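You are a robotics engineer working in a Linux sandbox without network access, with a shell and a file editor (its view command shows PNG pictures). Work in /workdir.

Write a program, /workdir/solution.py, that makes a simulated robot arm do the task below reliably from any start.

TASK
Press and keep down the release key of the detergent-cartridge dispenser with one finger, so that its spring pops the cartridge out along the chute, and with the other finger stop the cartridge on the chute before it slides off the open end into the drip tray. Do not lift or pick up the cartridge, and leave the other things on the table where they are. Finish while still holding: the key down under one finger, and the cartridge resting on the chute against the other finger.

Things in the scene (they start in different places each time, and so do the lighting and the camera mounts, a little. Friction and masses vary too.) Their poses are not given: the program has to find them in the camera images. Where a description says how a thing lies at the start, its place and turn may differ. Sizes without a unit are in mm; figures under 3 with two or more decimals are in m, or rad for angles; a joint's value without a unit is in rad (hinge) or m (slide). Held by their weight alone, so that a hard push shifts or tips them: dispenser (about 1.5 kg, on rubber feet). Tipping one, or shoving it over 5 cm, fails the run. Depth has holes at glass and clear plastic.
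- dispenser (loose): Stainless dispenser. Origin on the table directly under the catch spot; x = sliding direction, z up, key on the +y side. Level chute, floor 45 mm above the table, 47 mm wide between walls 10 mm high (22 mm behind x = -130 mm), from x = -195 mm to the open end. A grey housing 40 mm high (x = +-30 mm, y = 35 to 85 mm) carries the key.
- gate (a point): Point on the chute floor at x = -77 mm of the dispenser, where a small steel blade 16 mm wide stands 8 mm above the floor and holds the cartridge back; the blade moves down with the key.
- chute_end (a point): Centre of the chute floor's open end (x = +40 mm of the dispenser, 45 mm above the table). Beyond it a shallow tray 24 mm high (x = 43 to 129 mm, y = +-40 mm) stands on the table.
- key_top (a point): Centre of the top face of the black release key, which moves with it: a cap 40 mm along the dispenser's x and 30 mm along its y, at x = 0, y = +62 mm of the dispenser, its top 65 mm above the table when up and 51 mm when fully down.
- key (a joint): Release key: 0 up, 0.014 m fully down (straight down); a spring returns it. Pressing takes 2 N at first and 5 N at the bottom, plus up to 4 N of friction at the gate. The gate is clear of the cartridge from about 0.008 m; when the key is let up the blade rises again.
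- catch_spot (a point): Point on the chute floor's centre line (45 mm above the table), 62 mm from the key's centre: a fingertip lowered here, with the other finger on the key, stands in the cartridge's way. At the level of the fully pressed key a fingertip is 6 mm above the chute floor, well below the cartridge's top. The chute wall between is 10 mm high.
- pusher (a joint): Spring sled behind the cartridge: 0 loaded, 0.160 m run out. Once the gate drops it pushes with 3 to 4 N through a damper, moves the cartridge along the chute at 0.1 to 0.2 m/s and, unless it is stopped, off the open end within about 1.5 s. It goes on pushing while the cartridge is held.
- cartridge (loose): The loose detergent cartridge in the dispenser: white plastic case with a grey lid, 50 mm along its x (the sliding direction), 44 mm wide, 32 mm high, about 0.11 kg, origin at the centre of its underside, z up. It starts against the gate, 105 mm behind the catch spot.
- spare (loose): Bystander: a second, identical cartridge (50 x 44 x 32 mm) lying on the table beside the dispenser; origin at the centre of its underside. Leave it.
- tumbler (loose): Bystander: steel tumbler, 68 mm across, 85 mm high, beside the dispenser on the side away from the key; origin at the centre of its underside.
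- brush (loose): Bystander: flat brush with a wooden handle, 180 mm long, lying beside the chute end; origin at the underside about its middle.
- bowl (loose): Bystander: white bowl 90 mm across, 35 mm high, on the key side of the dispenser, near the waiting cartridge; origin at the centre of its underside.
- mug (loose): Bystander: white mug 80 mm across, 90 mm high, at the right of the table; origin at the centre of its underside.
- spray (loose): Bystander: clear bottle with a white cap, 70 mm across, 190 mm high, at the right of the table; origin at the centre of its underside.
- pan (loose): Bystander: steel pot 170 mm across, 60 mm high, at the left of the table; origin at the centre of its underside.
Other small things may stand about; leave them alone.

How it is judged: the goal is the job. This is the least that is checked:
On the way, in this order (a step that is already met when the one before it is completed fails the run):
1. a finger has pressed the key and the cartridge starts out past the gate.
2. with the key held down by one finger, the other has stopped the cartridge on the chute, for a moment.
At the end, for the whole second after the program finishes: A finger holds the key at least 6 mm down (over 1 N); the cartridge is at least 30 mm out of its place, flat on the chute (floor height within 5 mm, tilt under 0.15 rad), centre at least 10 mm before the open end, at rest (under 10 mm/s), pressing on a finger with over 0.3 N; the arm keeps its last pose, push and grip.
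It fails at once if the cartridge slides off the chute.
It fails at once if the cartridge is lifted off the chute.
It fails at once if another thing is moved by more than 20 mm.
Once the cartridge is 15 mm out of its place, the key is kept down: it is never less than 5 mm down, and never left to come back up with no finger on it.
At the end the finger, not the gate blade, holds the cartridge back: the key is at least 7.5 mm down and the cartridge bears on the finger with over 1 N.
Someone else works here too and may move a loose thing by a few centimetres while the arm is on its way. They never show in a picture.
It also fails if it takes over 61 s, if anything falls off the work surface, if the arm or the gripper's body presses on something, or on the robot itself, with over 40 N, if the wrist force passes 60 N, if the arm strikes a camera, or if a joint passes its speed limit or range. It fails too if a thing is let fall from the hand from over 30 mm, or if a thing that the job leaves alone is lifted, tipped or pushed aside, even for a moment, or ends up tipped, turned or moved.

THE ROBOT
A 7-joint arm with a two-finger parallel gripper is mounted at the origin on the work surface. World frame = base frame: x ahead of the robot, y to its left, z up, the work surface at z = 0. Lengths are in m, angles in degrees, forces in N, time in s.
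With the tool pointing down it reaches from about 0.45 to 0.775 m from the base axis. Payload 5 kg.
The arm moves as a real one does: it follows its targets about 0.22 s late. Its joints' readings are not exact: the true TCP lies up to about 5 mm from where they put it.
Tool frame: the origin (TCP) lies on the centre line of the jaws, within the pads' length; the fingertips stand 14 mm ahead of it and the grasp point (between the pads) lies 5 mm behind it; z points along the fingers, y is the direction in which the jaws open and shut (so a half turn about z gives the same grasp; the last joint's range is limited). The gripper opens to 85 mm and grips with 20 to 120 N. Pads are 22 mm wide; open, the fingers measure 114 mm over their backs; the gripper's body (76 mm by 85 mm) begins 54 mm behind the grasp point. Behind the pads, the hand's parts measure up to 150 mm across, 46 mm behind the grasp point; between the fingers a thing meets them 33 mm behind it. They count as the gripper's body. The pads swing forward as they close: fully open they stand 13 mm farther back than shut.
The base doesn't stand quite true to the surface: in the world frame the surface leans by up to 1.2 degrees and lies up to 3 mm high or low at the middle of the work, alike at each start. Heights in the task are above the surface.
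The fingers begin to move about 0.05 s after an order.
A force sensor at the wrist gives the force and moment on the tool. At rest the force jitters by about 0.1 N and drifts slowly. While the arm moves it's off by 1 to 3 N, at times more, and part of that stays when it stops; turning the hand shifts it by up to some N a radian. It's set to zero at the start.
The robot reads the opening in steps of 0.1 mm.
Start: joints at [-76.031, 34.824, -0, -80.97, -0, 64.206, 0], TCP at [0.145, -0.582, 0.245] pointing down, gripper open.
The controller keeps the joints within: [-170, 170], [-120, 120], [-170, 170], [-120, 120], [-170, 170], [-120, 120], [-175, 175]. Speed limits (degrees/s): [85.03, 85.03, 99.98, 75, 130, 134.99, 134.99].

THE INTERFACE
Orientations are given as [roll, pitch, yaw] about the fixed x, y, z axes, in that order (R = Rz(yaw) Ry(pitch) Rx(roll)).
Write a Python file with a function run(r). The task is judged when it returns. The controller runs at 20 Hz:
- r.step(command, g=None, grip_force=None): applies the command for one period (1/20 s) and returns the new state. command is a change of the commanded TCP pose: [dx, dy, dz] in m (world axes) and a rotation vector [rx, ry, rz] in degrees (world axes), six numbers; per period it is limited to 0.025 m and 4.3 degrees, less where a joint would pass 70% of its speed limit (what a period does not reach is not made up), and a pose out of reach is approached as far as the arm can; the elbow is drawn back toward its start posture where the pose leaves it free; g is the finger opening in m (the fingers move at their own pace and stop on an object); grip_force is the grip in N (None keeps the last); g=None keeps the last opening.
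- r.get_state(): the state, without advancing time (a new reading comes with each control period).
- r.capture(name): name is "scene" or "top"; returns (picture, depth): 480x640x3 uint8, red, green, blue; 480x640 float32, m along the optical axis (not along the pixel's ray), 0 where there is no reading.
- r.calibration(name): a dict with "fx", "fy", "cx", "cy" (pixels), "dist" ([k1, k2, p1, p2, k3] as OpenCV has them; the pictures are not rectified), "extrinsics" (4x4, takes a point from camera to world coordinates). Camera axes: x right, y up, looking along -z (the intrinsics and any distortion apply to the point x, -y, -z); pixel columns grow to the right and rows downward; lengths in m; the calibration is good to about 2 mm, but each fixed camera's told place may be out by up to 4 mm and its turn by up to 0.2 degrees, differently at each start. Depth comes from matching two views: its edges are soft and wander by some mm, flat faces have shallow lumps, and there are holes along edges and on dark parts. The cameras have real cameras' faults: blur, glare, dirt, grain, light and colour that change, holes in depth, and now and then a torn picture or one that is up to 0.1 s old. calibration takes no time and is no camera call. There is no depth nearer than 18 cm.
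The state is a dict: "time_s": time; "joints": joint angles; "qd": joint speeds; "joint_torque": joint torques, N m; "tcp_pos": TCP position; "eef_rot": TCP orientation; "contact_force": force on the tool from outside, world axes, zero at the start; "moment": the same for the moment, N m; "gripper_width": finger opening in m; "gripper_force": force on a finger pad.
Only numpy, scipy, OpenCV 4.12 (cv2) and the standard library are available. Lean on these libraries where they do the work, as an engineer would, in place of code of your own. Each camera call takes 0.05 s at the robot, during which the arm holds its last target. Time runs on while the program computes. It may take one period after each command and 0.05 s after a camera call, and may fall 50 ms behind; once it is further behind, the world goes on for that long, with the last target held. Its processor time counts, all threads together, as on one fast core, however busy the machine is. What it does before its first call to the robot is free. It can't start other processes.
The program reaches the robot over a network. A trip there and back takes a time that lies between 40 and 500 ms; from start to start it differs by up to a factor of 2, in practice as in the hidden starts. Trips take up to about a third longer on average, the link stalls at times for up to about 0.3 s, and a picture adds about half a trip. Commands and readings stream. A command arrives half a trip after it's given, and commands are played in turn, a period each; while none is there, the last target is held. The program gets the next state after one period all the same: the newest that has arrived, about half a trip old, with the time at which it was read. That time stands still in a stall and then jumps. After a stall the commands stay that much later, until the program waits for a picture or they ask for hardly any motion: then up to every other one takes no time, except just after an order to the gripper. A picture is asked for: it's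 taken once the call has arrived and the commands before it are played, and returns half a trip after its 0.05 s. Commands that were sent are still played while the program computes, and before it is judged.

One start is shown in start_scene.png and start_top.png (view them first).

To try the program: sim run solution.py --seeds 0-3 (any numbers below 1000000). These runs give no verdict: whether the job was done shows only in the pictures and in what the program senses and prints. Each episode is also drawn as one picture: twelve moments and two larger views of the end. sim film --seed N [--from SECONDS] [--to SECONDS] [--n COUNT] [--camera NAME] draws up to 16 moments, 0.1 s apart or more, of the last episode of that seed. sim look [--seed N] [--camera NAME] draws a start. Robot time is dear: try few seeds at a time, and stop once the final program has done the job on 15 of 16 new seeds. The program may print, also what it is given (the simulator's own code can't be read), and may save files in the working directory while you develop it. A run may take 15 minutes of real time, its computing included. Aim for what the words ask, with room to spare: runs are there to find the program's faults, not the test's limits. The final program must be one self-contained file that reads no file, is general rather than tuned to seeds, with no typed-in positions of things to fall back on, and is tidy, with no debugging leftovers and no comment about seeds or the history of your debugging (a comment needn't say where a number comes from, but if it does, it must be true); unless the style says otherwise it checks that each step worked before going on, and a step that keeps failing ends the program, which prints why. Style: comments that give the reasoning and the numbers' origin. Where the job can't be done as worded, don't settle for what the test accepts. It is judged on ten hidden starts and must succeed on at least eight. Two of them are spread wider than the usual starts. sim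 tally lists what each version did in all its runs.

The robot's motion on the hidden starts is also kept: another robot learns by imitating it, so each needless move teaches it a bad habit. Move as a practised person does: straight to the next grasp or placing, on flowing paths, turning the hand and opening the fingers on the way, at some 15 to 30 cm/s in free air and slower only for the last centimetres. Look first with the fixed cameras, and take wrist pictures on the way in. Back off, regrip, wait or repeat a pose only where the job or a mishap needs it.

View /workdir/start_scene.png

View /workdir/start_top.png

```bash
cd /workdir; ls -la; sim --help; nproc; python3 -V
```

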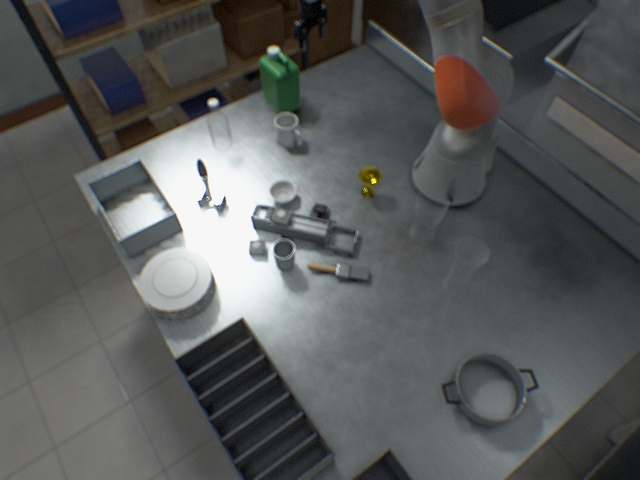

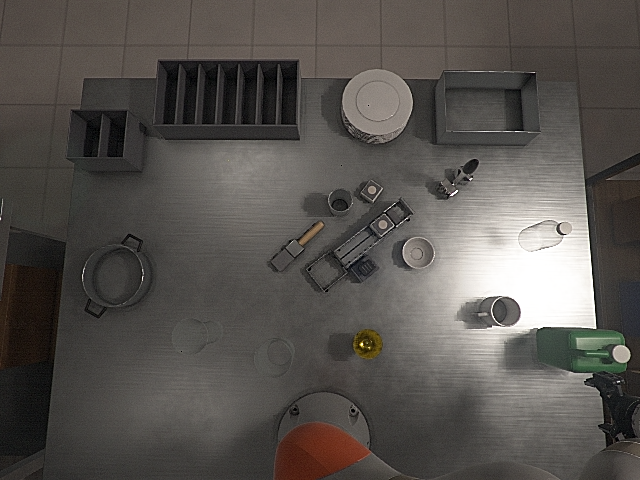

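```text
total 900
drwxr-xr-x  3 agent agent   4096 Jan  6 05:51 .
drwxr-xr-x 23 root  root    4096 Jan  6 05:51 ..
drwxr-xr-x  2 agent agent   4096 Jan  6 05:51 pics
-rw-r--r--  1 agent agent 420455 Jan  1  1970 start_scene.png
-rw-r--r--  1 agent agent 485923 Jan  1  1970 start_top.png
usage: sim [-h] {run,look,film,tally} ...

positional arguments:
  {run,look,film,tally}

options:
  -h, --help            show this help message and exit
4
Python 3.13.15
```

```bash
cd /workdir; sim run --help; sim look --help; sim film --help; ls pics; python3 -c "import matplotlib; print(matplotlib.__version__)"
mkdir -p data; cat > grab.py <<'E'
import numpy as np, pickle, time
def run(r):
    out={'cal':{n:r.calibration(n) for n in ('top','scene')},'s':r.get_state(),'top':[],'scene':[]}
    for i in range(3):
        for n in ('top','scene'):
            out[n].append(r.capture(n)); print(n,r.get_state()['time_s'])
    print(out['cal'],out['s'])
    pickle.dump(out,open('data/g%d.pkl'%(time.time_ns()//1000000),'wb'))
E
sim run grab.py --seeds 0-3; ls data pics
```

```text
usage: sim run [-h] [--seeds SEEDS] [--film] program

positional arguments:
  program

options:
  -h, --help     show this help message and exit
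  --seeds SEEDS
  --film
usage: sim look [-h] [--seed SEED] [--camera CAMERA]

options:
  -h, --help       show this help message and exit
  --seed SEED
  --camera CAMERA
usage: sim film [-h] [--seed SEED] [--from START] [--to STOP] [--n N]
                [--camera CAMERA]

options:
  -h, --help       show this help message and exit
  --seed SEED
  --from START
  --to STOP
  --n N
  --camera CAMERA
seed 0: ran (4.13 s)
  peaks (forces smoothed over 0.04 s; joint_speed as a share of its limit): {'wrist_N': 0.03, 'joint_speed': 0.0}
  printed:
    top 0.3333
    scene 0.7917
    top 1.25
    scene 1.7583
    top 2.2167
    scene 2.7
    {'top': {'fx': 432.1133333333333, 'fy': 431.56666666666666, 'cx': 324.15333333333336, 'cy': 239.78666666666666, 'dist': array([-0.0562 ,  0.06441,  0.0006 ,  0.00081, -0.02084]), 'extrinsics': array([[-0.00588733,  0.98415608, -0.1772065 ,  0.33967056],
           [-0.99990442, -0.00801058, -0.01126875, -0.03215165],
           [-0.01250974,  0.17712322,  0.98410918,  1.20698622],
           [ 0.        ,  0.        ,  0.        ,  1.        ]])}, 'scene': {'fx': 463.1133333333333, 'fy': 462.9133333333333, 'cx': 319.70666666666665, 'cy': 245.05999999999997, 'dist': array([-7.390e-03, -5.318e-02, -5.800e-04,  2.000e-05,  3.621e-02]), 'extrinsics': array([[-0.82771629, -0.4771366 ,  0.29534116,  0.93524108],
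           [ 0.56093027, -0.71814606,  0.4118537 ,  0.56243592],
           [ 0.01558762,  0.50656381,  0.86206156,  1.23910439],
           [ 0.        ,  0.        ,  0.        ,  1.        ]])}} {'time_s': 0.0, 'joints': array([-7.60315954e+01,  3.48243325e+01,  1.76261683e-04, -8.09703468e+01,
           -1.11368865e-06,  6.42054552e+01,  1.67424804e-04]), 'qd': array([-0.08884172, -0.03743875, -0.076474  ,  0.01852456,  0.03566678,
            0.15107179,  0.00541953]), 'joint_torque': array([-1.12156256e-01, -5.76716177e+01, -5.63859807e-01,  2.40538631e+01,
           -6.51764884e-01, -2.36440952e-02,  1.31302567e-02]), 'tcp_pos': array([ 0.14483112, -0.58224644,  0.24532184]), 'eef_rot': array([-1.79999900e+02,  1.34481556e-04, -7.60316176e+01]), 'contact_force': array([0., 0., 0.]), 'moment': array([-0.00142449, -0.00092141, -0.00214265]), 'gripper_force': 0.0, 'gripper_width': 0.085426}
seed 1: ran (4.13 s)
  peaks (forces smoothed over 0.04 s; joint_speed as a share of its limit): {'wrist_N': 0.03, 'joint_speed': 0.0}
  printed:
    top 0.3167
    scene 0.8
    top 1.2667
    scene 1.7333
    top 2.2167
    scene 2.6917
    {'top': {'fx': 432.1133333333333, 'fy': 431.56666666666666, 'cx': 324.15333333333336, 'cy': 239.78666666666666, 'dist': array([-0.0562 ,  0.06441,  0.0006 ,  0.00081, -0.02084]), 'extrinsics': array([[-0.01992853,  0.98250755, -0.18515335,  0.32468016],
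           [-0.99964657, -0.02283987, -0.01360416, -0.02266042],
           [-0.01759507,  0.18481681,  0.98261547,  1.2298    ],
           [ 0.        ,  0.        ,  0.        ,  1.        ]])}, 'scene': {'fx': 463.1133333333333, 'fy': 462.9133333333333, 'cx': 319.70666666666665, 'cy': 245.05999999999997, 'dist': array([-7.390e-03, -5.318e-02, -5.800e-04,  2.000e-05,  3.621e-02]), 'extrinsics': array([[-0.81123769, -0.49952862,  0.30391539,  0.9371015 ],
           [ 0.58455325, -0.70513611,  0.40134842,  0.54096368],
           [ 0.0138167 ,  0.5032437 ,  0.86403407,  1.20232968],
           [ 0.        ,  0.        ,  0.        ,  1.        ]])}} {'time_s': 0.0, 'joints': array([-7.60314804e+01,  3.48244379e+01,  1.59003725e-05, -8.09704613e+01,
            3.13690744e-05,  6.42057593e+01, -5.98578385e-05]), 'qd': array([-0.07631289, -0.00562001,  0.08698892,  0.09264451,  0.04642161,
            0.08603737,  0.02996579]), 'joint_torque': array([-1.10242441e-01, -5.76573771e+01, -5.57013833e-01,  2.40708149e+01,
           -6.39079540e-01, -1.81747079e-02,  1.29072872e-02]), 'tcp_pos': array([ 0.14483027, -0.58224393,  0.24532002]), 'eef_rot': array([-1.79999963e+02,  6.58471034e-04, -7.60314211e+01]), 'contact_force': array([0., 0., 0.]), 'moment': array([ 0.00211439, -0.00483763,  0.00143126]), 'gripper_force': 0.0, 'gripper_width': 0.085426}
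seed 2: ran (5.58 s)
  peaks (forces smoothed over 0.04 s; joint_speed as a share of its limit): {'wrist_N': 0.03, 'joint_speed': 0.0}
  printed:
    top 0.4917
    scene 1.2083
    top 1.925
    scene 2.6333
    top 3.3583
    scene 4.0583
    {'top': {'fx': 432.1133333333333, 'fy': 431.56666666666666, 'cx': 324.15333333333336, 'cy': 239.78666666666666, 'dist': array([-0.0562 ,  0.06441,  0.0006 ,  0.00081, -0.02084]), 'extrinsics': array([[ 0.01474847,  0.98356089, -0.17997348,  0.33436218],
           [-0.99980115,  0.01692241,  0.01054978, -0.00479451],
           [ 0.01342194,  0.1797821 ,  0.98361489,  1.23311383],
           [ 0.        ,  0.        ,  0.        ,  1.        ]])}, 'scene': {'fx': 463.1133333333333, 'fy': 462.9133333333333, 'cx': 319.70666666666665, 'cy': 245.05999999999997, 'dist': array([-7.390e-03, -5.318e-02, -5.800e-04,  2.000e-05,  3.621e-02]), 'extrinsics': array([[-0.81643393, -0.49544563,  0.29659615,  0.95516765],
           [ 0.57742497, -0.69692438,  0.42529615,  0.56715702],
           [-0.00400603,  0.51848823,  0.85507538,  1.2268862 ],
           [ 0.        ,  0.        ,  0.        ,  1.        ]])}} {'time_s': 0.0, 'joints': array([-7.60313256e+01,  3.48244418e+01,  8.98561521e-05, -8.09703576e+01,
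           -9.37353655e-05,  6.42058516e+01,  1.67749385e-05]), 'qd': array([ 0.05024544,  0.02856446,  0.04582823, -0.04393736,  0.03584494,
            0.04232052,  0.00348138]), 'joint_torque': array([-1.12413162e-01, -5.76704484e+01, -5.78297532e-01,  2.40537078e+01,
           -6.47863520e-01, -2.26776061e-02, -2.27320166e-03]), 'tcp_pos': array([ 0.14483209, -0.58224385,  0.24532063]), 'eef_rot': array([ 1.79999967e+02,  6.50922983e-04, -7.60312278e+01]), 'contact_force': array([0., 0., 0.]), 'moment': array([ 0.0005325 ,  0.0027781 , -0.00151306]), 'gripper_force': 0.0, 'gripper_width': 0.085426}
seed 3: ran (5.44 s)
  peaks (forces smoothed over 0.04 s; joint_speed as a share of its limit): {'wrist_N': 0.03, 'joint_speed': 0.0}
  printed:
    top 0.4583
    scene 1.1583
    top 1.8167
    scene 2.5667
    top 3.2417
    scene 3.9333
    {'top': {'fx': 432.1133333333333, 'fy': 431.56666666666666, 'cx': 324.15333333333336, 'cy': 239.78666666666666, 'dist': array([-0.0562 ,  0.06441,  0.0006 ,  0.00081, -0.02084]), 'extrinsics': array([[ 0.02306062,  0.98822679, -0.1512482 ,  0.34762684],
           [-0.99949226,  0.01946237, -0.02522792, -0.02173448],
           [-0.02198726,  0.15175318,  0.98817384,  1.23417844],
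           [ 0.        ,  0.        ,  0.        ,  1.        ]])}, 'scene': {'fx': 463.1133333333333, 'fy': 462.9133333333333, 'cx': 319.70666666666665, 'cy': 245.05999999999997, 'dist': array([-7.390e-03, -5.318e-02, -5.800e-04,  2.000e-05,  3.621e-02]), 'extrinsics': array([[-0.81793567, -0.49227481,  0.29773605,  0.9537426 ],
           [ 0.5752869 , -0.70446104,  0.41566768,  0.55124999],
           [ 0.00512072,  0.51127307,  0.85940306,  1.22779067],
           [ 0.        ,  0.        ,  0.        ,  1.        ]])}} {'time_s': 0.0, 'joints': array([-7.60314371e+01,  3.48244211e+01, -2.49934116e-05, -8.09703706e+01,
            1.86131038e-04,  6.42056987e+01,  5.30340004e-05]), 'qd': array([ 0.00552273,  0.04547402, -0.02242501, -0.02398883, -0.00566433,
           -0.03112813, -0.00769168]), 'joint_torque': array([-9.79552426e-02, -5.76643672e+01, -5.70862673e-01,  2.40407025e+01,
           -6.48233750e-01, -1.44120056e-02,  1.58793609e-02]), 'tcp_pos': array([ 0.14483126, -0.58224478,  0.24532077]), 'eef_rot': array([-1.79999847e+02,  4.90460901e-04, -7.60315917e+01]), 'contact_force': array([0., 0., 0.]), 'moment': array([-0.00140722, -0.00195629, -0.00299151]), 'gripper_force': 0.0, 'gripper_width': 0.085426}
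4 run
data:
g1799214734106.pkl
g1799214734724.pkl
g1799214735652.pkl
g1799214736517.pkl

pics:
Traceback (most recent call last):
  File "<string>", line 1, in <module>
    import matplotlib; print(matplotlib.__version__)
    ^^^^^^^^^^^^^^^^^
ModuleNotFoundError: No module named 'matplotlib'
```

```bash
cd /workdir; ls -la . pics; cat > v.py <<'E'
import numpy as np, pickle, glob, cv2
fs=sorted(glob.glob('data/g*.pkl'))
def proj(c,P):
    T=np.linalg.inv(c['extrinsics']); p=(P@T[:3,:3].T+T[:3,3])*[1,-1,-1]
    K=np.array([[c['fx'],0,c['cx']],[0,c['fy'],c['cy']],[0,0,1]])
    return cv2.projectPoints(p,np.zeros(3),np.zeros(3),K,c['dist'])[0][:,0]
def cloud(c,d):
    K=np.array([[c['fx'],0,c['cx']],[0,c['fy'],c['cy']],[0,0,1]])
    u,v=np.meshgrid(np.arange(640.),np.arange(480.))
    n=cv2.undistortPoints(np.stack([u,v],-1).reshape(-1,1,2),K,c['dist']).reshape(480,640,2)
    p=np.stack([n[...,0]*d,-n[...,1]*d,-d],-1); T=c['extrinsics']
    return p@T[:3,:3].T+T[:3,3]
if __name__=='__main__':
  for n in ('top','scene'):
    rows=[]
    for f in fs:
        g=pickle.load(open(f,'rb')); c=g['cal'][n]; im,d=g[n][0]
        u,v=proj(c,np.array([[.56,-.1,.04]]))[0].astype(int)
        z=cloud(c,d)[...,2]; zc=cv2.applyColorMap(np.clip((z+.01)/.1*255,0,255).astype('u1'),cv2.COLORMAP_TURBO); zc[d==0]=0
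        s=np.s_[v-90:v+90,u-120:u+120]
        rows.append(cv2.resize(np.hstack([im[s][...,::-1],zc[s]]),None,fx=2,fy=2,interpolation=cv2.INTER_CUBIC))
    cv2.imwrite(n+'.png',np.vstack([np.hstack(rows[:2]),np.hstack(rows[2:])]))
E
python3 v.py
```

View /workdir/top.png

View /workdir/scene.png

```text
.:
total 908
drwxr-xr-x  4 agent agent   4096 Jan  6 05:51 .
drwxr-xr-x 23 root  root    4096 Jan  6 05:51 ..
drwxr-xr-x  2 agent agent   4096 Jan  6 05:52 data
-rw-r--r--  1 agent agent    380 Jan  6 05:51 grab.py
drwxr-xr-x  2 agent agent   4096 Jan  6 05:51 pics
-rw-r--r--  1 agent agent 420455 Jan  1  1970 start_scene.png
-rw-r--r--  1 agent agent 485923 Jan  1  1970 start_top.png

pics:
total 8
drwxr-xr-x 2 agent agent 4096 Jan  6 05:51 .
drwxr-xr-x 4 agent agent 4096 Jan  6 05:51 ..
```

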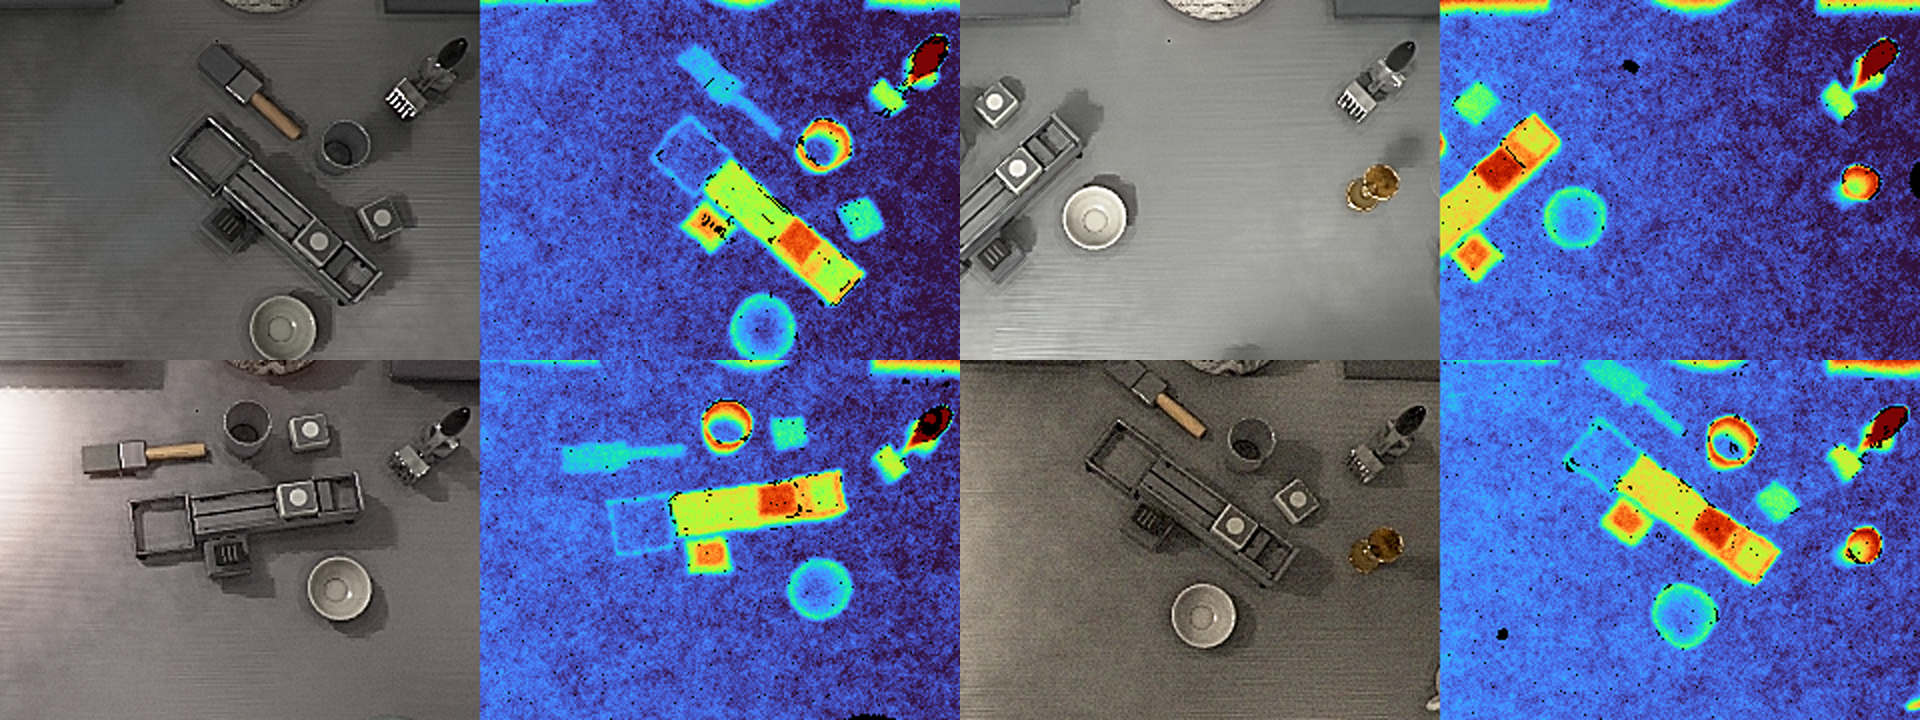

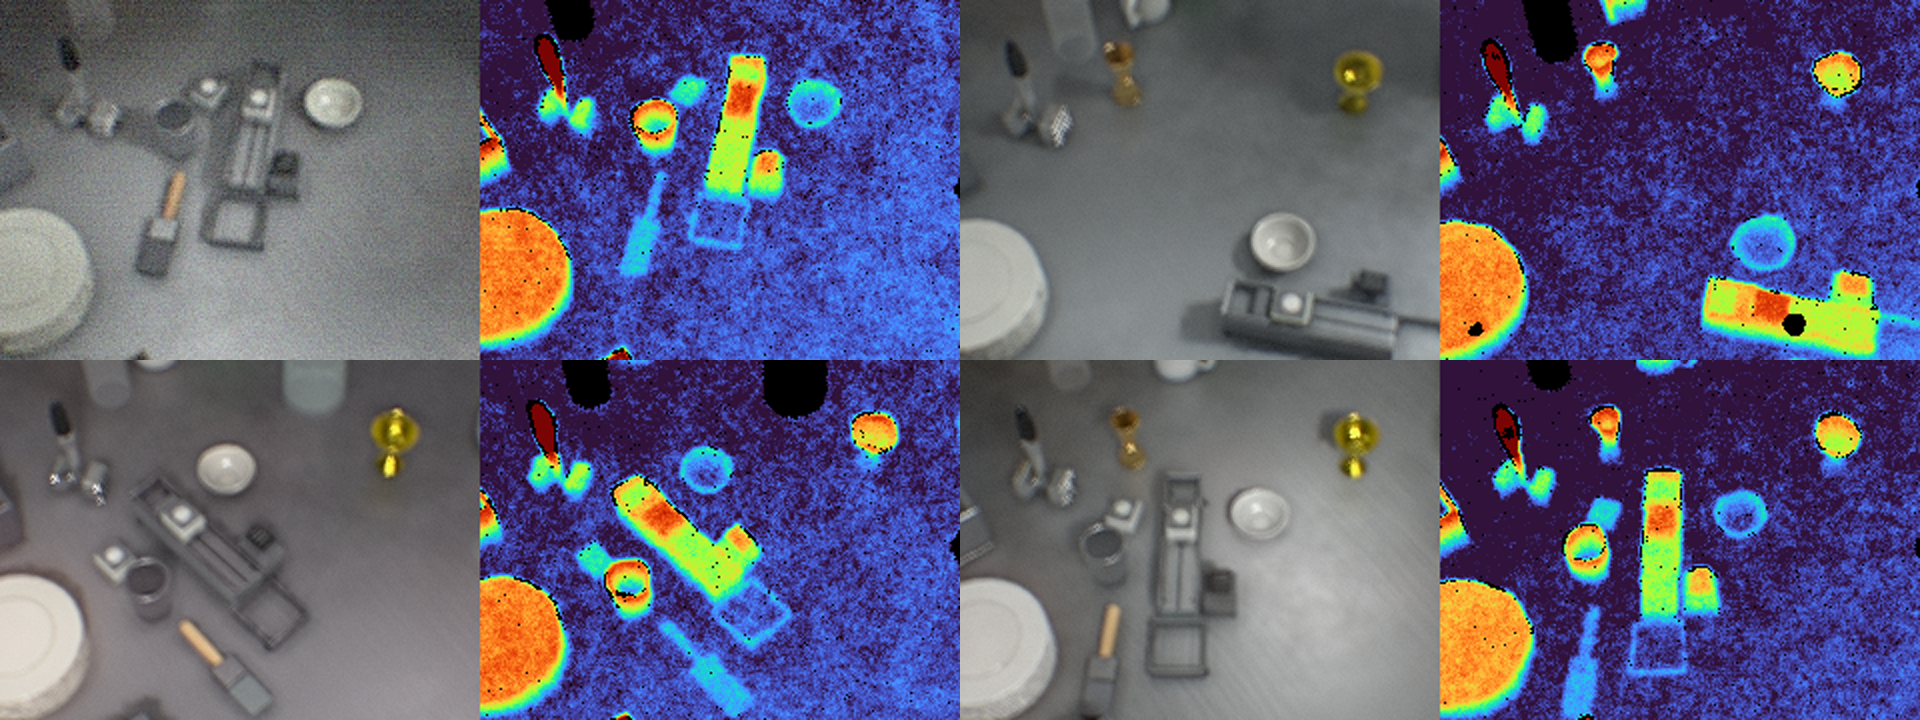

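```bash
cd /workdir; cat > vis.py <<'E'
import cv2
import numpy as np
from scipy.spatial.transform import Rotation

# ---------------------------------------------------------------- the dispenser
# Boxes (x0, x1, y0, y1, z0, z1) in the dispenser's frame, in mm, from the task's description.
# Sheet thicknesses and the sled are not described: they are estimates from the depth pictures.
BOXES = 1e-3 * np.array([
    [-195, 40, -26.5, 26.5, 0, 45],      # chute up to its floor
    [-195, 40, 23.5, 26.5, 45, 55],      # chute walls
    [-195, 40, -26.5, -23.5, 45, 55],
    [-195, -130, 23.5, 26.5, 55, 67],    # their higher rear parts
    [-195, -130, -26.5, -23.5, 55, 67],
    [-198, -195, -26.5, 26.5, 0, 67],    # back wall
    [-145, -130, -21, 21, 45, 67],       # sled
    [-30, 30, 35, 85, 0, 40],            # key housing
    [-20, 20, 47, 77, 40, 65],           # key, up
    [43, 129, 37.5, 40, 0, 24],          # tray rim
    [43, 129, -40, -37.5, 0, 24],
    [126.5, 129, -40, 40, 0, 24],
    [43, 45.5, -40, 40, 0, 24],
    [-130, -80, -22, 22, 45, 77],        # cartridge at the gate
], np.float32)

WORK_MIN, WORK_MAX = np.array([0.20, -0.50]), np.array([0.90, 0.50])
CELL = 0.005
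OCCLUDER_HEIGHT = 0.095
DEPTH_BLUR = 1.2


def planar(x, y, yaw):
    T = np.eye(4)
    T[:3, :3] = Rotation.from_euler("z", yaw).as_matrix()
    T[:2, 3] = x, y
    return T


def apply(T, points):
    return points @ T[:3, :3].T + T[:3, 3]


class Camera:
    def __init__(self, r, name):
        c = r.calibration(name)
        self.r, self.name = r, name
        K = np.array([[c["fx"], 0, c["cx"]], [0, c["fy"], c["cy"]], [0, 0, 1]])
        pixels = np.mgrid[:640, :480].T.reshape(-1, 1, 2).astype(np.float32)
        xy = cv2.undistortPoints(pixels, K, np.asarray(c["dist"])).reshape(480, 640, 2)
        T = np.asarray(c["extrinsics"], np.float32)
        self.origin = T[:3, 3]
        self.rays = np.dstack([xy[..., 0], -xy[..., 1], -np.ones_like(xy[..., 0])]) @ T[:3, :3].T
        self.table = None

    def fit_table(self, depth):
        p = (self.origin + self.rays[::4, ::4] * depth[::4, ::4, None])[depth[::4, ::4] > 0]
        p = p[np.all((p[:, :2] > WORK_MIN) & (p[:, :2] < WORK_MAX), axis=1)]
        A = np.c_[p[:, :2], np.ones(len(p))]
        plane = np.zeros(3)
        for band in (0.03, 0.012, 0.006, 0.005):
            near = np.abs(p[:, 2] - A @ plane) < band
            plane = np.linalg.lstsq(A[near], p[near, 2], rcond=None)[0]
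        T = np.eye(4)
        T[:3, :3] = Rotation.align_vectors([[-plane[0], -plane[1], 1]], [[0, 0, 1]])[0].as_matrix()
        T[2, 3] = plane[2]
        self.table = T
        inv = np.linalg.inv(T).astype(np.float32)
        self.origin, self.rays = apply(inv, self.origin), self.rays @ inv[:3, :3].T

    def look(self):
        depth = self.r.capture(self.name)[1]
        if self.table is None:
            self.fit_table(depth)
        points = self.origin + self.rays * depth[..., None]
        points[depth <= 0] = np.nan
        return points


def height_map(points, low, high):
    nx, ny = np.ceil((high - low) / CELL).astype(int)
    x, y, z = points.reshape(-1, 3).T
    keep = (x > low[0]) & (x < high[0]) & (y > low[1]) & (y < high[1]) & (z < OCCLUDER_HEIGHT)
    col, row = ((x[keep] - low[0]) / CELL).astype(int), ((y[keep] - low[1]) / CELL).astype(int)
    grid = np.full((ny, nx), -np.inf, np.float32)
    np.maximum.at(grid, (np.minimum(row, ny - 1), np.minimum(col, nx - 1)), z[keep])
    return grid


REACH = 0.185
MID = -0.035
def template(yaw):
    n = round(REACH / CELL)
    v, u = np.mgrid[-n:n + 1, -n:n + 1] * CELL
    x, y = MID + u * np.cos(yaw) + v * np.sin(yaw), v * np.cos(yaw) - u * np.sin(yaw)
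    height = np.zeros(x.shape, np.float32)
    for x0, x1, y0, y1, _, z1 in BOXES:
        height[(x >= x0) & (x <= x1) & (y >= y0) & (y <= y1) & (height < z1)] = z1
    mask = cv2.dilate((height > 0).astype(np.uint8), np.ones((7, 7), np.uint8))
    return height, mask.astype(np.float32)
YAWS = np.radians(np.arange(0, 360, 6))
TEMPLATES = [template(a) for a in YAWS]


def search(points, near=None):
    if near is None:
        low, high, turns = WORK_MIN - 0.1, WORK_MAX + 0.1, range(len(YAWS))
    else:
        mid = apply(planar(*near), np.array([MID, 0, 0]))[:2]
        low, high = mid - REACH - 0.09, mid + REACH + 0.09
        turns = np.flatnonzero(np.cos(YAWS - near[2]) > np.cos(np.radians(30)))
    grid = height_map(points, low, high)
    seen = np.isfinite(grid).astype(np.float32)
    grid = np.maximum(grid, 0)
    best = (-np.inf,)
    for i in turns:
        height, mask = TEMPLATES[i]
        corr = lambda a, b: cv2.matchTemplate(a, b, cv2.TM_CCORR)
        # gain
        score = corr(grid, height * 2) - corr(seen, height ** 2) - 0.5 * corr(grid ** 2, mask)
        _, top, _, cell = cv2.minMaxLoc(score)
        if top > best[0]:
            best = top, YAWS[i], low + (np.array(cell) + len(height) / 2) * CELL
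    _, yaw, mid = best
    return np.r_[mid - MID * np.array([np.cos(yaw), np.sin(yaw)]), yaw]


def render(origin, rays, pose, boxes):
    inv = np.linalg.inv(planar(*pose)).astype(np.float32)
    o, d = apply(inv, origin), inv[:3, :3] @ rays.T
    step = 1 / np.where(d == 0, np.float32(1e-9), d)
    enter, leave = np.float32(0), np.float32(np.inf)
    for k in range(3):
        a, b = (boxes[:, 2 * k, None] - o[k]) * step[k], (boxes[:, 2 * k + 1, None] - o[k]) * step[k]
        enter, leave = np.maximum(enter, np.minimum(a, b)), np.minimum(leave, np.maximum(a, b))
    t = np.where(enter < leave, enter, np.float32(np.inf)).min(axis=0)
    return np.maximum(o[2] + t * d[2], 0)


class Comparison:
    def __init__(self, cam, points, pose, boxes=BOXES):
        coarse = cam.rays[::4, ::4]
        hit = render(cam.origin, coarse.reshape(-1, 3), pose, np.array([[-.21,.14,-.05,.1,0,.07]],np.float32)).reshape(coarse.shape[:2]) > 0
        x, y, w, h = 4 * np.array(cv2.boundingRect(hit.astype(np.uint8)))
        window = np.s_[y:y + h, x:x + w]
        self.origin, self.rays, self.boxes = cam.origin, cam.rays[window], boxes
        self.region = np.ones((h, w), bool)
        self.region = cv2.dilate((self.image(pose) > 0.002).astype(np.uint8), np.ones((7, 7), np.uint8)) > 0
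        self.seen = points[window][..., 2]
        hidden = cv2.dilate((self.seen > OCCLUDER_HEIGHT).astype(np.uint8), np.ones((7, 7), np.uint8)) > 0
        self.valid = self.region & np.isfinite(self.seen) & ~hidden

    def image(self, pose):
        im = np.zeros(self.region.shape, np.float32)
        im[self.region] = render(self.origin, self.rays[self.region], pose, self.boxes)
        return cv2.GaussianBlur(im, (0, 0), DEPTH_BLUR)

    def residual(self, pose):
        return (self.image(pose) - self.seen)[self.valid]

from scipy.optimize import least_squares
def refine(cam, points, pose):
    c = Comparison(cam, points, pose)
    steps = np.diag([0.0015, 0.0015, 0.012])
    jac = lambda p: np.column_stack([(c.residual(p + s) - c.residual(p - s)) / (2 * s.sum()) for s in steps])
    fit = least_squares(c.residual, pose, jac, x_scale=steps.diagonal(), loss="soft_l1", f_scale=0.005, max_nfev=8, ftol=3e-3, gtol=None, xtol=None)
    return fit.x, c, fit
E
cat > t1.py <<'E'
import pickle,glob,time,sys
import vis
from vis import *
cv2.setNumThreads(1)
class R:
    def __init__(s,g): s.g=g; s.i={'top':0,'scene':0}
    def calibration(s,n): return s.g['cal'][n]
    def capture(s,n): s.i[n]+=1; return s.g[n][s.i[n]-1]
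rows=[]
col=lambda z,a,b:cv2.applyColorMap(np.clip((np.nan_to_num(z)-a)/(b-a)*255,0,255).astype('u1'),cv2.COLORMAP_TURBO)
for f in sorted(glob.glob('data/g*.pkl')):
    r=R(pickle.load(open(f,'rb'))); row=[]
    for n in ('top','scene'):
        t=time.time(); cam=Camera(r,n); print('cam',time.time()-t)
        for k in range(3):
            t0=time.time(); p=cam.look(); t1=time.time(); q=search(p,None if k==0 else q); t2=time.time(); q2,c,fit=refine(cam,p,q); t3=time.time()
            print(n,np.round(q*[1e3,1e3,57.3],1),np.round(q2*[1e3,1e3,57.3],1),'z',round(apply(cam.table,np.r_[q2[:2],0])[2]*1e3,1),np.round(np.degrees(cam.table[:2,2]),2),'rms %.1f'%(1e3*fit.fun.std()),fit.nfev,np.round([t1-t0,t2-t1,t3-t2],3))
        im=c.image(q2); pad=lambda a:cv2.copyMakeBorder(a,0,160-a.shape[0],0,160-a.shape[1],0) if max(a.shape[:2])<=160 else cv2.resize(a,(160,160))
        row+=[pad(col(c.seen,-.01,.09)),pad(col(im,-.01,.09)),pad(col((c.seen-im)*c.valid,-.02,.02))]
    rows.append(np.hstack(row))
cv2.imwrite('o.png',cv2.resize(np.vstack(rows),None,fx=2,fy=2,interpolation=0))
# tall things
cam=Camera(r,'top'); r.i['top']=0; p=cam.look(); cv2.imwrite('h.png',np.hstack([r.g['top'][0][0][...,::-1],col(p[...,2],0,.35)]))
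E
OMP_NUM_THREADS=1 python3 t1.py
```

View /workdir/o.png

View /workdir/h.png

```text
cam 0.05917501449584961
top [ 545.9 -121.5   48. ] [ 545.4 -120.5   47.4] z -3.9 [ 0.04 -0.9 ] rms 4.7 8 [0.023 0.105 0.07 ]
top [ 543.4 -119.    48. ] [ 545.9 -120.2   47.4] z -3.9 [ 0.04 -0.9 ] rms 4.7 7 [0.008 0.03  0.049]
top [ 545.9 -121.5   48. ] [ 545.9 -120.1   47.3] z -3.9 [ 0.04 -0.9 ] rms 4.7 8 [0.009 0.027 0.044]
cam 0.052614688873291016
scene [ 535.9 -121.5   48. ] [ 534.3 -122.7   46.5] z -3.4 [ 0.2  -0.93] rms 5.0 7 [0.019 0.096 0.042]
scene [ 533.4 -119.    48. ] [ 533.6 -122.9   46.7] z -3.4 [ 0.2  -0.93] rms 5.2 6 [0.008 0.032 0.032]
scene [ 530.9 -121.5   48. ] [ 534.3 -122.4   46.7] z -3.4 [ 0.2  -0.93] rms 4.7 4 [0.007 0.028 0.029]
cam 0.054041147232055664
top [504.1 233.5 132. ] [504.6 231.6 132.7] z 4.5 [ 0.09 -1.08] rms 5.6 4 [0.019 0.101 0.04 ]
top [506.6 231.  132. ] [505.  231.4 132.8] z 4.5 [ 0.09 -1.08] rms 5.2 5 [0.006 0.028 0.039]
top [504.1 233.5 132. ] [504.7 231.3 132.8] z 4.5 [ 0.09 -1.08] rms 4.8 8 [0.009 0.027 0.031]
cam 0.047307729721069336
scene [509.1 228.5 132. ] [509.1 227.7 133. ] z -1.2 [-0.04 -0.97] rms 5.9 5 [0.012 0.096 0.031]
scene [511.6 231.  132. ] [510.2 227.7 133. ] z -1.2 [-0.04 -0.97] rms 5.5 4 [0.007 0.029 0.036]
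scene [514.1 228.5 132. ] [509.7 228.1 133.1] z -1.2 [-0.04 -0.97] rms 5.3 6 [0.007 0.027 0.044]
cam 0.04522252082824707
top [603.8 -72.7  96. ] [599.3 -71.7  98.9] z -0.9 [ 0.05 -0.69] rms 5.5 8 [0.018 0.1   0.039]
top [606.3 -75.2  96. ] [599.6 -71.4  98.9] z -0.9 [ 0.05 -0.69] rms 5.8 5 [0.007 0.031 0.04 ]
top [603.8 -72.7  96. ] [599.5 -71.3  98.9] z -0.9 [ 0.05 -0.69] rms 5.9 5 [0.007 0.028 0.04 ]
cam 0.04347991943359375
scene [595.2 -68.3 102. ] [600.  -69.4  99.2] z -4.1 [-0.14 -0.76] rms 5.5 4 [0.013 0.105 0.034]
scene [606.3 -70.2  96. ] [601.5 -69.8  99.1] z -4.1 [-0.14 -0.76] rms 5.4 8 [0.007 0.039 0.063]
scene [603.8 -67.7  96. ] [600.7 -68.8  99.3] z -4.1 [-0.14 -0.76] rms 5.5 8 [0.009 0.039 0.056]
cam 0.05413985252380371
top [638.1 -59.2  54. ] [638.4 -57.5  53.9] z 2.7 [-0.09 -0.84] rms 5.1 8 [0.018 0.101 0.041]
top [635.6 -56.7  54. ] [638.1 -57.1  54.1] z 2.7 [-0.09 -0.84] rms 5.0 7 [0.006 0.027 0.047]
top [638.1 -54.2  54. ] [637.9 -56.9  54.1] z 2.7 [-0.09 -0.84] rms 5.2 8 [0.007 0.027 0.035]
cam 0.04587388038635254
scene [633.1 -54.2  54. ] [631.8 -53.7  54.6] z -7.8 [ 0.01 -1.03] rms 5.2 7 [0.012 0.096 0.031]
scene [630.6 -56.7  54. ] [632.3 -53.6  53.7] z -7.8 [ 0.01 -1.03] rms 5.2 8 [0.007 0.027 0.028]
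scene [633.1 -54.2  54. ] [632.3 -53.7  53.9] z -7.8 [ 0.01 -1.03] rms 5.7 8 [0.007 0.026 0.029]
```

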